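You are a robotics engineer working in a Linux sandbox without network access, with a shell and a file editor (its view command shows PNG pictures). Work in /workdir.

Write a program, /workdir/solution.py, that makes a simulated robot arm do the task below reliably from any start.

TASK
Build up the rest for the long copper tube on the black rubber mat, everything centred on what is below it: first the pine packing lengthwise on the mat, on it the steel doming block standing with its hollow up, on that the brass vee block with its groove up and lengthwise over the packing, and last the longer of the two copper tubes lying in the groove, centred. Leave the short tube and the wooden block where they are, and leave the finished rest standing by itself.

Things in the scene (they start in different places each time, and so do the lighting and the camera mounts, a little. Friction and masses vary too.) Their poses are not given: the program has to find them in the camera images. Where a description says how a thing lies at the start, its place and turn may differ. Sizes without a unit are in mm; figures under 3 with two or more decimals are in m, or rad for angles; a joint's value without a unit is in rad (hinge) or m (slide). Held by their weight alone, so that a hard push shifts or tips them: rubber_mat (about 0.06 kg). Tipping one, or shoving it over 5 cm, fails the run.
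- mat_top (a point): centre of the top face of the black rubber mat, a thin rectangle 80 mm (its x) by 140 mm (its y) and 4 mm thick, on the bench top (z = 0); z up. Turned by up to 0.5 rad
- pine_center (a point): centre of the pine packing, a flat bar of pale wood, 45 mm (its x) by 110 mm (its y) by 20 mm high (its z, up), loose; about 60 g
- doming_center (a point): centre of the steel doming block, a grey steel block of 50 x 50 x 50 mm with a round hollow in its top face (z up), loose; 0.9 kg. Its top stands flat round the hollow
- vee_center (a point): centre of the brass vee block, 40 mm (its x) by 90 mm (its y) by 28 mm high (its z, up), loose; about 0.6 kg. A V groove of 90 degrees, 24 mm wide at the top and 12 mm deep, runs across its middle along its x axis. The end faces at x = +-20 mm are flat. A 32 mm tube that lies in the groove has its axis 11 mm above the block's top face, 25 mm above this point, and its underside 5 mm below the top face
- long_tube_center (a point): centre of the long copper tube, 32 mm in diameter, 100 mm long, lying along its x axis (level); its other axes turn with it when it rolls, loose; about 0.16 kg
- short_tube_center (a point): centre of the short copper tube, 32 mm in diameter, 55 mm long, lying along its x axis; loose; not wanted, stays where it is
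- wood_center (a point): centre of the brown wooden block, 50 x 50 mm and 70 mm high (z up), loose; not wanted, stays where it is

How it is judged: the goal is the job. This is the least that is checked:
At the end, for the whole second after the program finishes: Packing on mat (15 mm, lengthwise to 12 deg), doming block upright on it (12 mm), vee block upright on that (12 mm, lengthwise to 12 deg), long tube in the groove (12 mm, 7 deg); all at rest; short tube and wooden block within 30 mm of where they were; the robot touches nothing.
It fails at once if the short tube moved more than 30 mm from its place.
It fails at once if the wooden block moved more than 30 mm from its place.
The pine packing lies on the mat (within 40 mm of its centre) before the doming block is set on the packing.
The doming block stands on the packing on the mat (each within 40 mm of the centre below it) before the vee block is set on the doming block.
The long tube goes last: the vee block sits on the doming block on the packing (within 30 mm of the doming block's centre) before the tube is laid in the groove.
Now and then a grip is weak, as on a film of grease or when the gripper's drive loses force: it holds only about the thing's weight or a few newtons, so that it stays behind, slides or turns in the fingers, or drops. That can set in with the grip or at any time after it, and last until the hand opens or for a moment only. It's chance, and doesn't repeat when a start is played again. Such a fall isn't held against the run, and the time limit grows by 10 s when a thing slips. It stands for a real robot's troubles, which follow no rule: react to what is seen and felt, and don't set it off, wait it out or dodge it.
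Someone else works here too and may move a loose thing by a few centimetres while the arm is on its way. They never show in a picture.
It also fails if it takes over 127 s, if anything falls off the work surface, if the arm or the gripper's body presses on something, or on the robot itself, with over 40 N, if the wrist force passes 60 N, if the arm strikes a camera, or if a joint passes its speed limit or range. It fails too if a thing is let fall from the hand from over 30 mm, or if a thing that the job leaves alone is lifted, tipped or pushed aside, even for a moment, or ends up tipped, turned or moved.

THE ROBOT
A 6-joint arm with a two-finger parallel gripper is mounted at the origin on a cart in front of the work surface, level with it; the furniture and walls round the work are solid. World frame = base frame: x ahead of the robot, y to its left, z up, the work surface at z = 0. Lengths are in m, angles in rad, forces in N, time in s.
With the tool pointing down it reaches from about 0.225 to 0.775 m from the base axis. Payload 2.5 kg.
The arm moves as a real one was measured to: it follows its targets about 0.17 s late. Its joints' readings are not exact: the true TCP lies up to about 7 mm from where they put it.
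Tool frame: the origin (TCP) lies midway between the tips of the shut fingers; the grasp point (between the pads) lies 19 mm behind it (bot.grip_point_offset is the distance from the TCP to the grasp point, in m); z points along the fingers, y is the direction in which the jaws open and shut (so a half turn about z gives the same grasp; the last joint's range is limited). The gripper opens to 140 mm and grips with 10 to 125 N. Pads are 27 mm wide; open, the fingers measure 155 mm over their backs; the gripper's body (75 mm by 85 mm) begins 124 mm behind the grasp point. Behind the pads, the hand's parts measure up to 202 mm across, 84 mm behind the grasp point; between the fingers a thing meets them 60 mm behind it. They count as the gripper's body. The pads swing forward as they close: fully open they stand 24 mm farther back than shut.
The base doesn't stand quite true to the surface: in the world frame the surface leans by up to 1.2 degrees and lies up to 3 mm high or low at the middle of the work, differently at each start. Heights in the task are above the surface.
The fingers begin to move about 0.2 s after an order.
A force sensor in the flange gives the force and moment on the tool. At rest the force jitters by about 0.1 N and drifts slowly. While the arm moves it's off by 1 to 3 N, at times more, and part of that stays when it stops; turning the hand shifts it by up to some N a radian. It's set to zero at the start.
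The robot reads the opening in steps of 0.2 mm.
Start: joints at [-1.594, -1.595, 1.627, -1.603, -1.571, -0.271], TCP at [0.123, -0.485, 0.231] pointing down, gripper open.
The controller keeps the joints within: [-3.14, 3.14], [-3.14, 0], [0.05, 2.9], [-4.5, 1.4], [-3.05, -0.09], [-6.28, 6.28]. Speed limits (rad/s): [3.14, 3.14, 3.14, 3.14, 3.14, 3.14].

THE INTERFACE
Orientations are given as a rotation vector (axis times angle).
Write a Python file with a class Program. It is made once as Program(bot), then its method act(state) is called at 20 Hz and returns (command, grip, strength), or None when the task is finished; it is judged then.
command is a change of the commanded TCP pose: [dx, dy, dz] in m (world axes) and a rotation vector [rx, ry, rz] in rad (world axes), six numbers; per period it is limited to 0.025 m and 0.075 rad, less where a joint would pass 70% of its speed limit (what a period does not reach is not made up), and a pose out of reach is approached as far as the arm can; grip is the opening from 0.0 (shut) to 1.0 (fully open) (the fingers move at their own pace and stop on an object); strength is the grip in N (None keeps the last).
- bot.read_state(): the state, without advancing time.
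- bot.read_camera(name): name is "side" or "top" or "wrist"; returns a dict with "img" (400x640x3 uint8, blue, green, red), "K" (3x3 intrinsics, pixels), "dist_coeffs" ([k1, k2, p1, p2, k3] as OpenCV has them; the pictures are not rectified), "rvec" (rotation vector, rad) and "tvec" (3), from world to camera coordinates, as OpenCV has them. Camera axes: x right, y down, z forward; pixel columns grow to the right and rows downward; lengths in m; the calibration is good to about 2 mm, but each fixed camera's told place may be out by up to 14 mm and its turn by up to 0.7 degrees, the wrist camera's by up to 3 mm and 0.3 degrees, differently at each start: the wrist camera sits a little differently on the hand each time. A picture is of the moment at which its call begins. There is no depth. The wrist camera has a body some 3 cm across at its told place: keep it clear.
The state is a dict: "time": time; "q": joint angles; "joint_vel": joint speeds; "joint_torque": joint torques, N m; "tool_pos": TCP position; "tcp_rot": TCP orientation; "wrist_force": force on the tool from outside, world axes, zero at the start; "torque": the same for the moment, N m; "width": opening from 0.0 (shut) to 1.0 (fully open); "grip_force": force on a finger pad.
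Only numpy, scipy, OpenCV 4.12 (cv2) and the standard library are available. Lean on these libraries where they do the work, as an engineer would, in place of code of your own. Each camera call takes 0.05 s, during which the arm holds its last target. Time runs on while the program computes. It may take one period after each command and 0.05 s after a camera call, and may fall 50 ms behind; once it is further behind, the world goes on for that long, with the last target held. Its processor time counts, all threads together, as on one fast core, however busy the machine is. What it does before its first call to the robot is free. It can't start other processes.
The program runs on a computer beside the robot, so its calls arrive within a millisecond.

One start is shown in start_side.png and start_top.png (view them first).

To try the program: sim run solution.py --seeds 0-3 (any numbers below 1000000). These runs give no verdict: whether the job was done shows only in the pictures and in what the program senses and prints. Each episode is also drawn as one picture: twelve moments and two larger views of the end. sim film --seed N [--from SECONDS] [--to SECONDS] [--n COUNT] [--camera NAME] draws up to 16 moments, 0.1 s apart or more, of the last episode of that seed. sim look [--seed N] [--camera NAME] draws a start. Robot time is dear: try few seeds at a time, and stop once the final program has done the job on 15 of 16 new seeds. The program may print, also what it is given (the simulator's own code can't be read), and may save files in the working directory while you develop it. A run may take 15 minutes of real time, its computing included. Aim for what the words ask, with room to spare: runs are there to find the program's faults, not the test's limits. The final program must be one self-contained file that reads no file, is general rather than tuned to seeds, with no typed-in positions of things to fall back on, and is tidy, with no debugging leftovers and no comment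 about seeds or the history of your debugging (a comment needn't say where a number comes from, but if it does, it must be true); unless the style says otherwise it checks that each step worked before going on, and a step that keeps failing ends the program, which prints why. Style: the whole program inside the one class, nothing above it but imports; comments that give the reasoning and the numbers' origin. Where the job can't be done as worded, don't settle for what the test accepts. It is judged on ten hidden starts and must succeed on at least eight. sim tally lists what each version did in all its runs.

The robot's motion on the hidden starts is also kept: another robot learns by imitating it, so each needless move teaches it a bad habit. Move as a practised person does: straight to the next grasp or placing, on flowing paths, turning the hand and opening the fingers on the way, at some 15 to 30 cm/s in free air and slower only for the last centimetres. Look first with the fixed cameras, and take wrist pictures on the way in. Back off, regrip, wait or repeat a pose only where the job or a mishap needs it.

View /workdir/start_side.png

View /workdir/start_top.png

```bash
cd /workdir; ls -la; sim --help; sim run --help; sim look --help; sim film --help; nproc; python3 -c "import cv2,scipy,numpy;print(cv2.__version__,scipy.__version__,numpy.__version__)"
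```

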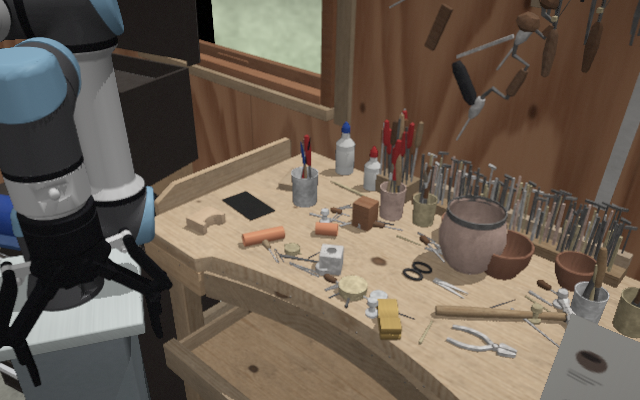

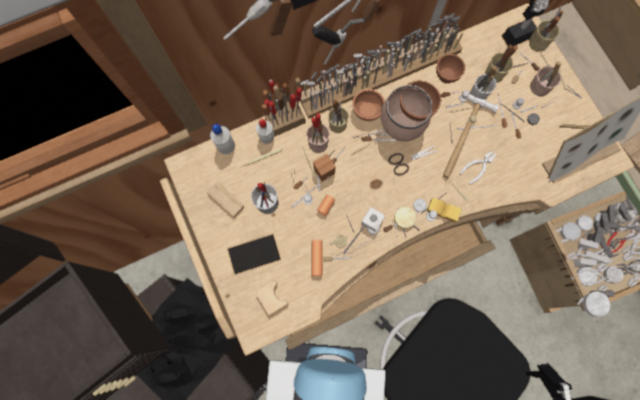

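```text
total 692
drwxr-xr-x  3 agent agent   4096 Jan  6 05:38 .
drwxr-xr-x 23 root  root    4096 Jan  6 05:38 ..
drwxr-xr-x  2 agent agent   4096 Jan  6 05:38 pics
-rw-r--r--  1 agent agent 360321 Jan  1  1970 start_side.png
-rw-r--r--  1 agent agent 333052 Jan  1  1970 start_top.png
usage: sim [-h] {run,look,film,tally} ...

positional arguments:
  {run,look,film,tally}

options:
  -h, --help            show this help message and exit
usage: sim run [-h] [--seeds SEEDS] [--film] program

positional arguments:
  program

options:
  -h, --help     show this help message and exit
  --seeds SEEDS
  --film
usage: sim look [-h] [--seed SEED] [--camera CAMERA]

options:
  -h, --help       show this help message and exit
  --seed SEED
  --camera CAMERA
usage: sim film [-h] [--seed SEED] [--from START] [--to STOP] [--n N]
                [--camera CAMERA]

options:
  -h, --help       show this help message and exit
  --seed SEED
  --from START
  --to STOP
  --n N
  --camera CAMERA
4
4.12.0 1.16.1 2.3.5
```

```bash
cd /workdir; for s in 0 1 2 3; do sim look --seed $s; done; sim look --seed 0 --camera wrist; ls -la pics; sim tally
```

```text
picture: /workdir/pics/look_1.png
picture: /workdir/pics/look_2.png
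picture: /workdir/pics/look_3.png
picture: /workdir/pics/look_4.png
picture: /workdir/pics/look_5.png
total 1816
drwxr-xr-x 2 agent agent   4096 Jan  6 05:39 .
drwxr-xr-x 3 agent agent   4096 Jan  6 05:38 ..
-rw-r--r-- 1 agent agent 350498 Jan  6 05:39 look_1.png
-rw-r--r-- 1 agent agent 356217 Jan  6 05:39 look_2.png
-rw-r--r-- 1 agent agent 355004 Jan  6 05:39 look_3.png
-rw-r--r-- 1 agent agent 358298 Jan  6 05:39 look_4.png
-rw-r--r-- 1 agent agent 425733 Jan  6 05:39 look_5.png
no runs yet
```

View /workdir/pics/look_1.png

View /workdir/pics/look_2.png

View /workdir/pics/look_5.png

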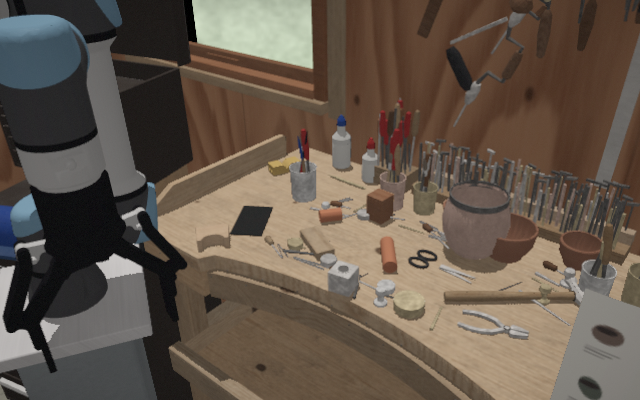

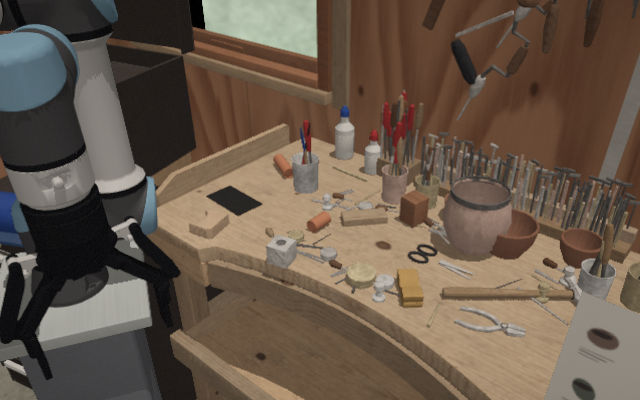

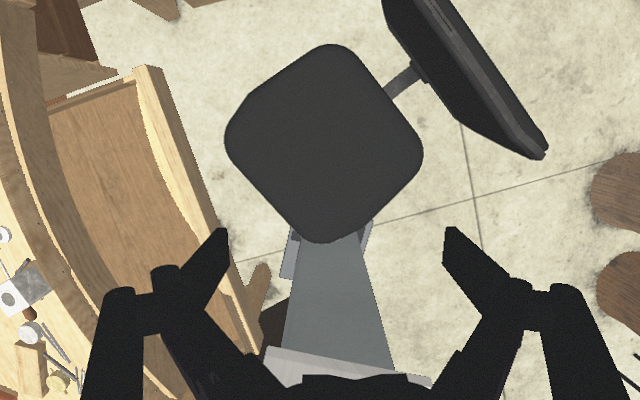

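```bash
cd /workdir; mkdir -p dev data; cat > dev/cap.py <<'E'
import pickle, glob, numpy as np
class Program:
    def __init__(s, bot):
        s.bot=bot
    def act(s, st):
        d={n:s.bot.read_camera(n) for n in ("top","side","wrist")}
        d['state']=st
        import time,os
        pickle.dump(d,open(f'/workdir/data/cap_{time.time():.3f}.pkl','wb'))
        print(st, s.bot.grip_point_offset)
        for n in ("top","side","wrist"): print(n,{k:np.round(v,4).tolist() for k,v in d[n].items() if k!='img'})
        return None
E
time sim run dev/cap.py --seeds 0-1; ls data pics
```

```text
seed 0: ran (1.45 s)
  peaks (forces smoothed over 0.04 s; joint_speed as a share of its limit): {'wrist_N': 0.02, 'joint_speed': 0.0}
  printed:
    {'time': 0.0, 'q': array([-1.594308, -1.5945  ,  1.627212, -1.6035  , -1.5708  , -0.27132 ]), 'joint_vel': array([ 1.31654393e-03, -3.82317924e-04, -1.63527120e-03, -1.02751278e-03,
           -1.52009433e-03,  2.16226788e-05]), 'joint_torque': array([-1.39802429e-01, -2.22727174e+01, -2.37068437e+01, -2.66027998e+00,
            2.17862262e-03,  8.81862869e-03]), 'tool_pos': array([ 0.12263684, -0.48473141,  0.23119296]), 'tcp_rot': array([-2.47894978e+00,  1.92986634e+00,  1.24248559e-05]), 'wrist_force': array([0., 0., 0.]), 'torque': array([-5.09248747e-05, -7.16529256e-04,  4.33435999e-04]), 'grip_force': 0.0, 'width': 1.0003499999999999} 0.0188
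    top {'K': [[503.0489, 0.0, 328.5736], [0.0, 503.0489, 201.0826], [0.0, 0.0, 1.0]], 'dist_coeffs': [-0.0223, 0.0, 0.0, 0.0, 0.0], 'rvec': [2.0933, -2.1154, 0.2156], 'tvec': [0.0427, 0.5961, 1.3625]}
    side {'K': [[552.3002, 0.0, 324.8163], [0.0, 552.3002, 214.1251], [0.0, 0.0, 1.0]], 'dist_coeffs': [0.0087, 0.0, 0.0, 0.0, 0.0], 'rvec': [2.0636, -0.3906, 0.1821], 'tvec': [-0.5301, 0.169, 1.1625]}
    wrist {'K': [[330.2846, 0.0, 322.0985], [0.0, 330.2846, 195.1314], [0.0, 0.0, 1.0]], 'dist_coeffs': [-0.0633, 0.0, 0.0, 0.0, 0.0], 'rvec': [-0.3823, 3.0625, 0.3885], 'tvec': [0.0092, 0.4509, 0.5859]}
seed 1: ran (1.45 s)
  peaks (forces smoothed over 0.04 s; joint_speed as a share of its limit): {'wrist_N': 0.03, 'joint_speed': 0.0}
  printed:
    {'time': 0.0, 'q': array([-1.594296, -1.5945  ,  1.6272  , -1.603512, -1.5708  , -0.271296]), 'joint_vel': array([-0.00025912,  0.00032285, -0.00091692, -0.00085524,  0.00244181,
            0.00164814]), 'joint_torque': array([ 4.34915247e-01, -2.28405469e+01, -2.36587454e+01, -2.63233612e+00,
            5.65145333e-02,  2.01631757e-02]), 'tool_pos': array([ 0.12264245, -0.48473834,  0.23120006]), 'tcp_rot': array([ 2.47893009e+00, -1.92987490e+00,  1.00281779e-05]), 'wrist_force': array([0., 0., 0.]), 'torque': array([0.00830498, 0.00553634, 0.00312941]), 'grip_force': 0.0, 'width': 1.0003499999999999} 0.0188
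    top {'K': [[503.0489, 0.0, 328.5736], [0.0, 503.0489, 201.0826], [0.0, 0.0, 1.0]], 'dist_coeffs': [-0.0223, 0.0, 0.0, 0.0, 0.0], 'rvec': [2.1094, -2.1495, 0.1878], 'tvec': [0.0425, 0.5551, 1.3732]}
    side {'K': [[552.3002, 0.0, 324.8163], [0.0, 552.3002, 214.1251], [0.0, 0.0, 1.0]], 'dist_coeffs': [0.0087, 0.0, 0.0, 0.0, 0.0], 'rvec': [2.1189, -0.384, 0.1707], 'tvec': [-0.5446, 0.1474, 1.1778]}
    wrist {'K': [[330.2846, 0.0, 322.0985], [0.0, 330.2846, 195.1314], [0.0, 0.0, 1.0]], 'dist_coeffs': [-0.0633, 0.0, 0.0, 0.0, 0.0], 'rvec': [-0.3823, 3.0625, 0.3885], 'tvec': [0.0092, 0.4509, 0.5859]}
2 run
data:
cap_1799213971.383.pkl
cap_1799213971.403.pkl

pics:
look_1.png
look_2.png
look_3.png
look_4.png
look_5.png

real	0m2.842s
user	0m0.027s
sys	0m0.000s
```

```bash
cd /workdir; sed -i '/print/d' dev/cap.py; sed -i 's/time.time():.3f/time.time():.5f/' dev/cap.py; rm data/*; for s in $(seq 0 15); do sim run dev/cap.py --seeds $s >/dev/null; mv data/cap_* data/s$s.pkl; done; ls data
cat > dev/ortho.py <<'E'
import pickle,cv2,numpy as np
from scipy.spatial.transform import Rotation as R
def ortho(c,z=0,x0=0.15,x1=0.9,y0=-0.5,y1=0.5,res=0.001):
    xs=np.arange(x1,x0,-res); ys=np.arange(y1,y0,-res)
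    X,Y=np.meshgrid(xs,ys,indexing='ij')
    P=np.stack([X,Y,np.full_like(X,z)],-1).reshape(-1,3)
    Pc=P@R.from_rotvec(np.ravel(c['rvec'])).as_matrix().T+np.ravel(c['tvec'])
    n=Pc[:,:2]/Pc[:,2:]; n=n*(1+c['dist_coeffs'][0]*(n**2).sum(1,keepdims=True))
    K=np.array(c['K']); uv=(n*K[0,0]+K[:2,2]).reshape(*X.shape,2).astype(np.float32)
    return cv2.remap(c['img'],uv[...,0],uv[...,1],cv2.INTER_CUBIC)
if __name__=='__main__':
  ims=[]
  for s in range(16):
    d=pickle.load(open(f'data/s{s}.pkl','rb'))
    im=ortho(d['top'],res=0.00125)
    for x in np.arange(.2,.9,.1): cv2.putText(im,f'{x:.1f}',(0,int((.9-x)/.00125)),0,.4,(0,255,0))
    for y in np.arange(-.4,.5,.1): cv2.putText(im,f'|{y:.1f}',(int((.5-y)/.00125),595),0,.4,(0,255,0))
    ims.append(im)
    if s==0:
      for n in ('top','side','wrist'):
        c=d[n]; Rm=R.from_rotvec(np.ravel(c['rvec'])).as_matrix(); print(n,-Rm.T@np.ravel(c['tvec']),Rm)
      Rt=R.from_rotvec(d['state']['tcp_rot']).as_matrix(); print(Rt.T@(-Rm.T@np.ravel(c['tvec'])-d['state']['tool_pos']),Rt.T@Rm.T)
  for k in range(4):
    cv2.imwrite(f'pics/o{k}.png',np.vstack([np.hstack(ims[4*k:4*k+2]),np.hstack(ims[4*k+2:4*k+4])]))
E
python3 dev/ortho.py
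```

View /workdir/pics/o0.png

View /workdir/pics/o1.png

```text
s0.pkl
s1.pkl
s10.pkl
s11.pkl
s12.pkl
s13.pkl
s14.pkl
s15.pkl
s2.pkl
s3.pkl
s4.pkl
s5.pkl
s6.pkl
s7.pkl
s8.pkl
s9.pkl
top [0.29383379 0.02444845 1.45830375] [[-0.00932145 -0.99990018 -0.0106175 ]
 [-0.97719639  0.01136129 -0.21203334]
 [ 0.2121328   0.00839892 -0.97720475]]
side [ 0.19679126 -1.05640215  0.71148821] [[ 0.93682912 -0.34837981 -0.03134826]
 [-0.1999785  -0.45991379 -0.86515195]
 [ 0.28698398  0.81676852 -0.5005291 ]]
wrist [ 0.15212762 -0.56279268  0.45473123] [[-9.69321666e-01 -2.45795597e-01 -1.78011563e-04]
 [-2.38052739e-01  9.38606026e-01  2.49699062e-01]
 [-6.12078472e-02  2.42081087e-01 -9.68323472e-01]]
[ 0.08290816 -0.00944276 -0.22353903] [[ 5.32062832e-04 -9.68325576e-01 -2.49690401e-01]
 [ 9.99999842e-01  5.59983108e-04 -4.07833762e-05]
 [ 1.79313993e-04 -2.49690340e-01  9.68325721e-01]]
```

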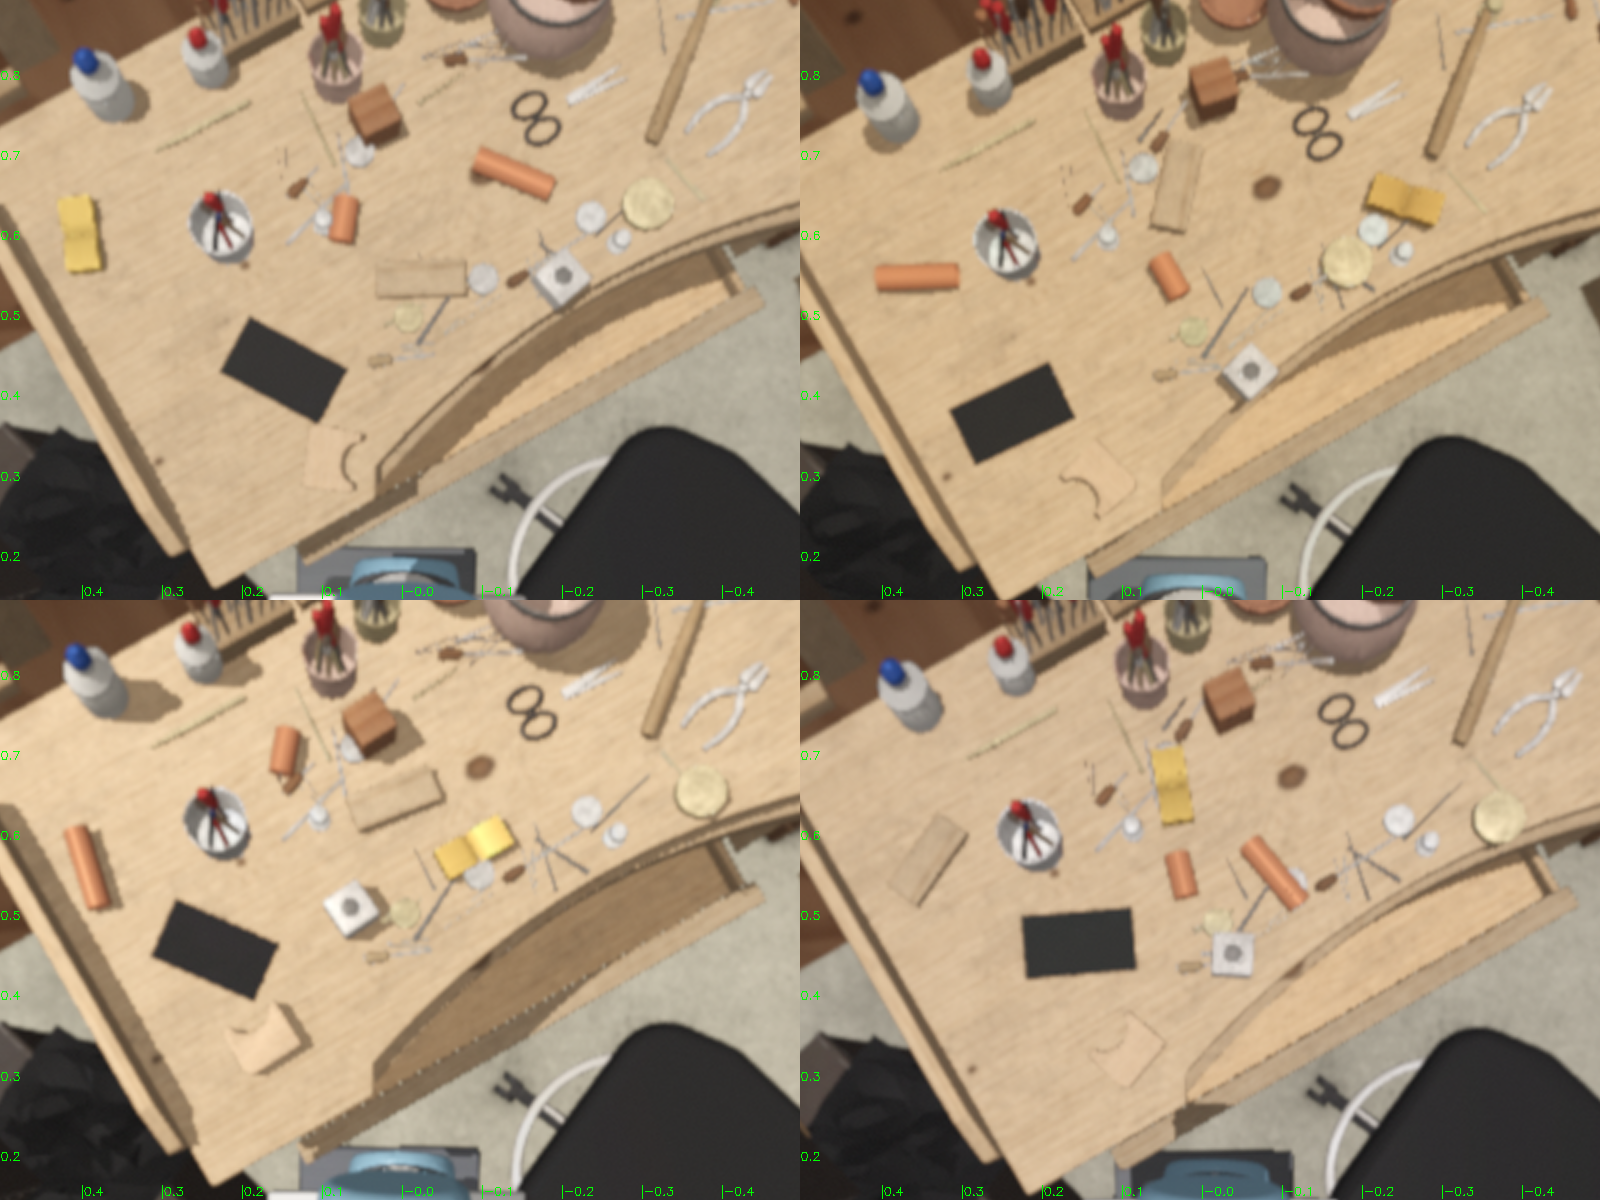

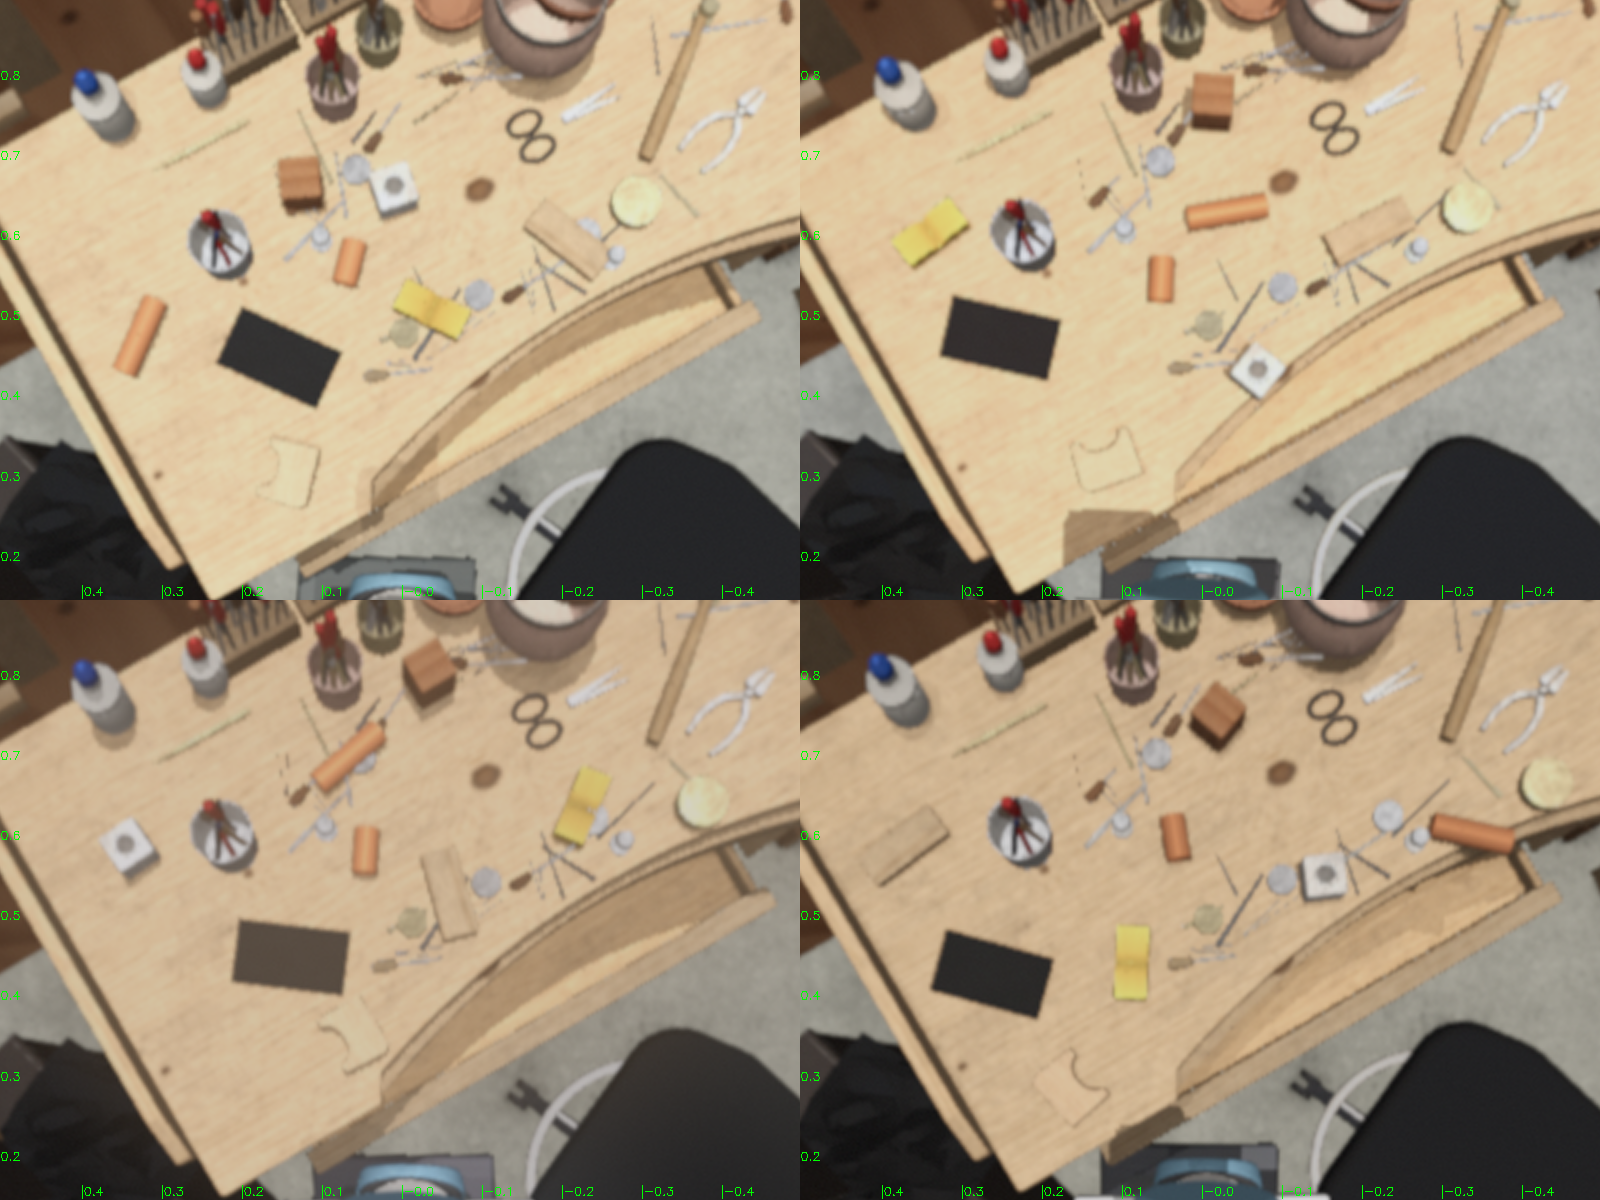

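View /workdir/pics/o2.png

View /workdir/pics/o3.png

```bash
cd /workdir; python3 - <<'E'
import pickle,cv2,numpy as np
ims=[cv2.resize(pickle.load(open(f'data/s{s}.pkl','rb'))['side']['img'][120:360,140:480],None,fx=2.4,fy=2.4,interpolation=cv2.INTER_CUBIC) for s in (3,6,7,9)]
cv2.imwrite('pics/sd.png',np.vstack([np.hstack(ims[:2]),np.hstack(ims[2:])]))
E
```

View /workdir/pics/sd.png

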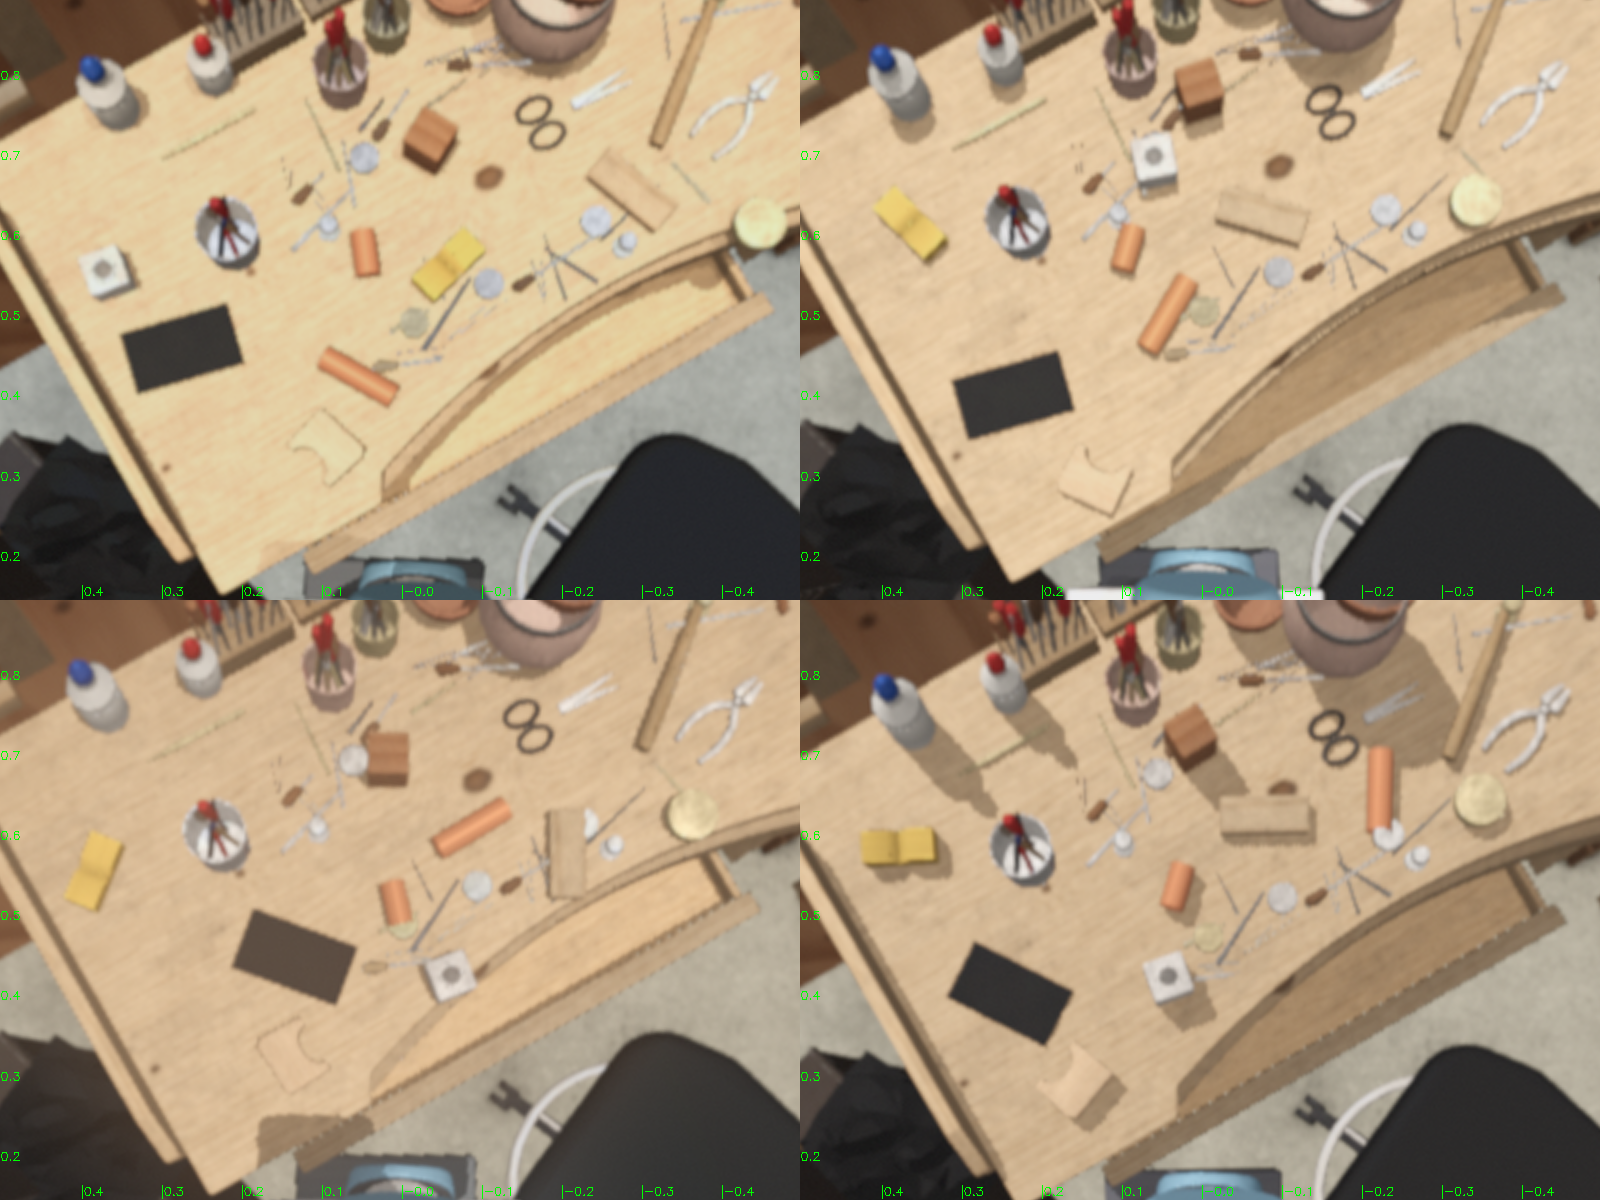

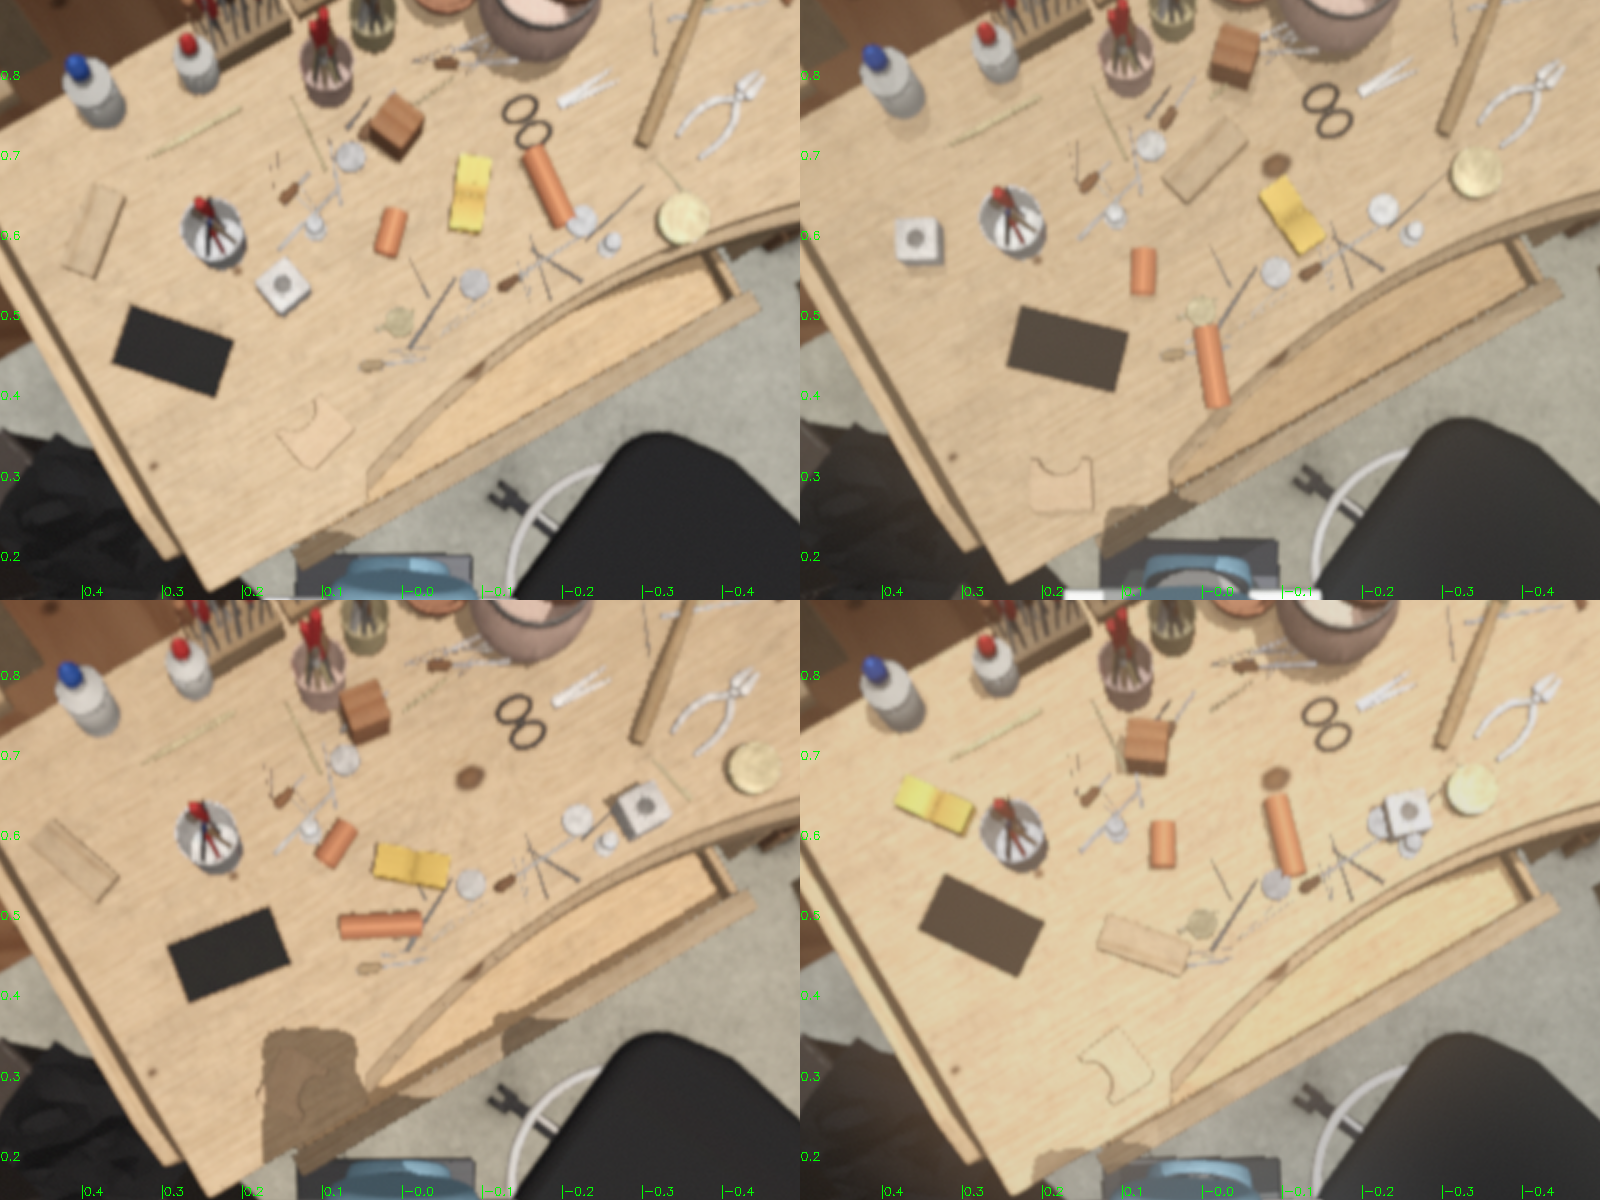

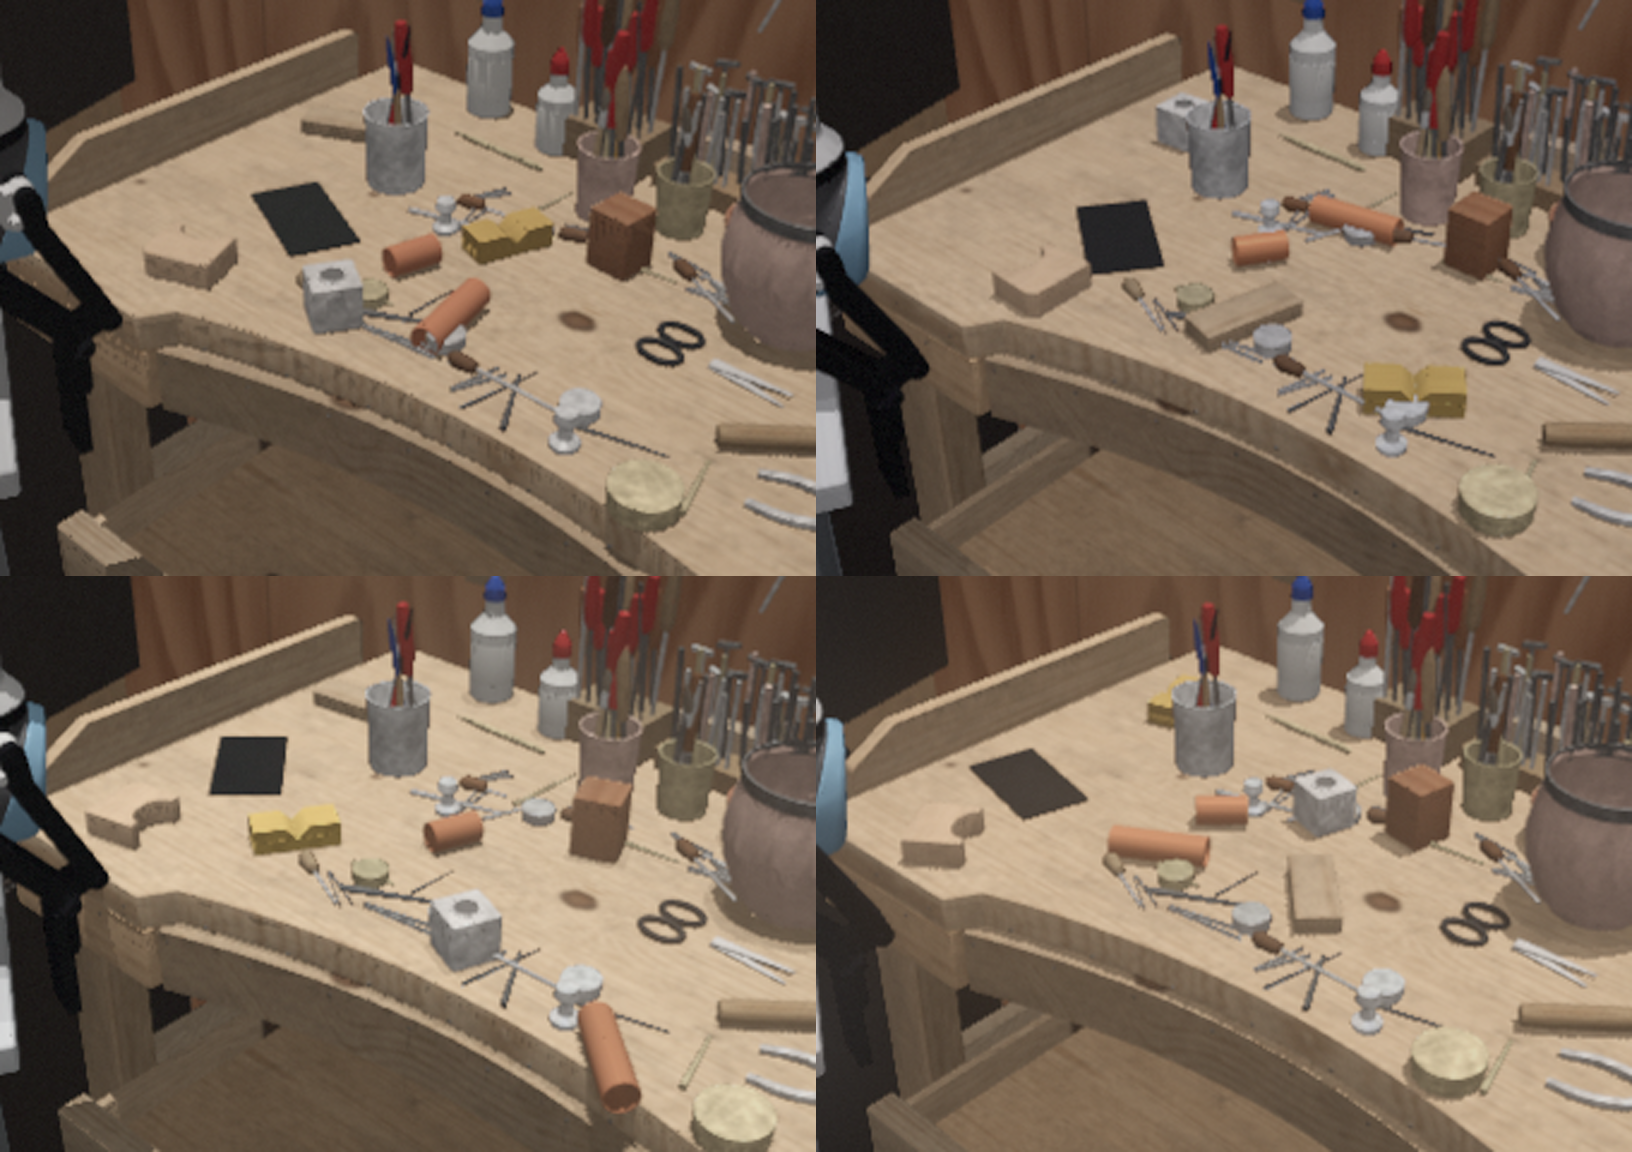

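```bash
cd /workdir; cat > dev/col.py <<'E'
import sys; sys.path.insert(0,'dev')
from ortho import *
rows=[]
for s in (3,11,15,6):
    d=pickle.load(open(f'data/s{s}.pkl','rb'))
    im=ortho(d['top'],z=0.02,res=0.002,x0=.25,x1=.85).astype(np.float32)
    l=np.log(im+8)
    f=np.stack([l.mean(2),l[...,2]-l[...,1],l[...,1]-l[...,0]],-1)
    m=np.median(f[50:220,50:380].reshape(-1,3),0); print(m)
    f-=m
    rows.append(np.hstack([np.clip(128+f[...,k]*g,0,255) for k,g in enumerate((250,400,400))]))
cv2.imwrite('pics/c.png',np.vstack(rows).astype(np.uint8))
E
python3 dev/col.py
```

View /workdir/pics/c.png

```text
[5.242917   0.13093758 0.18751621]
[5.2150574  0.13604069 0.20009518]
[5.3116784  0.10772753 0.1996131 ]
[5.2277226  0.12762403 0.18967867]
```

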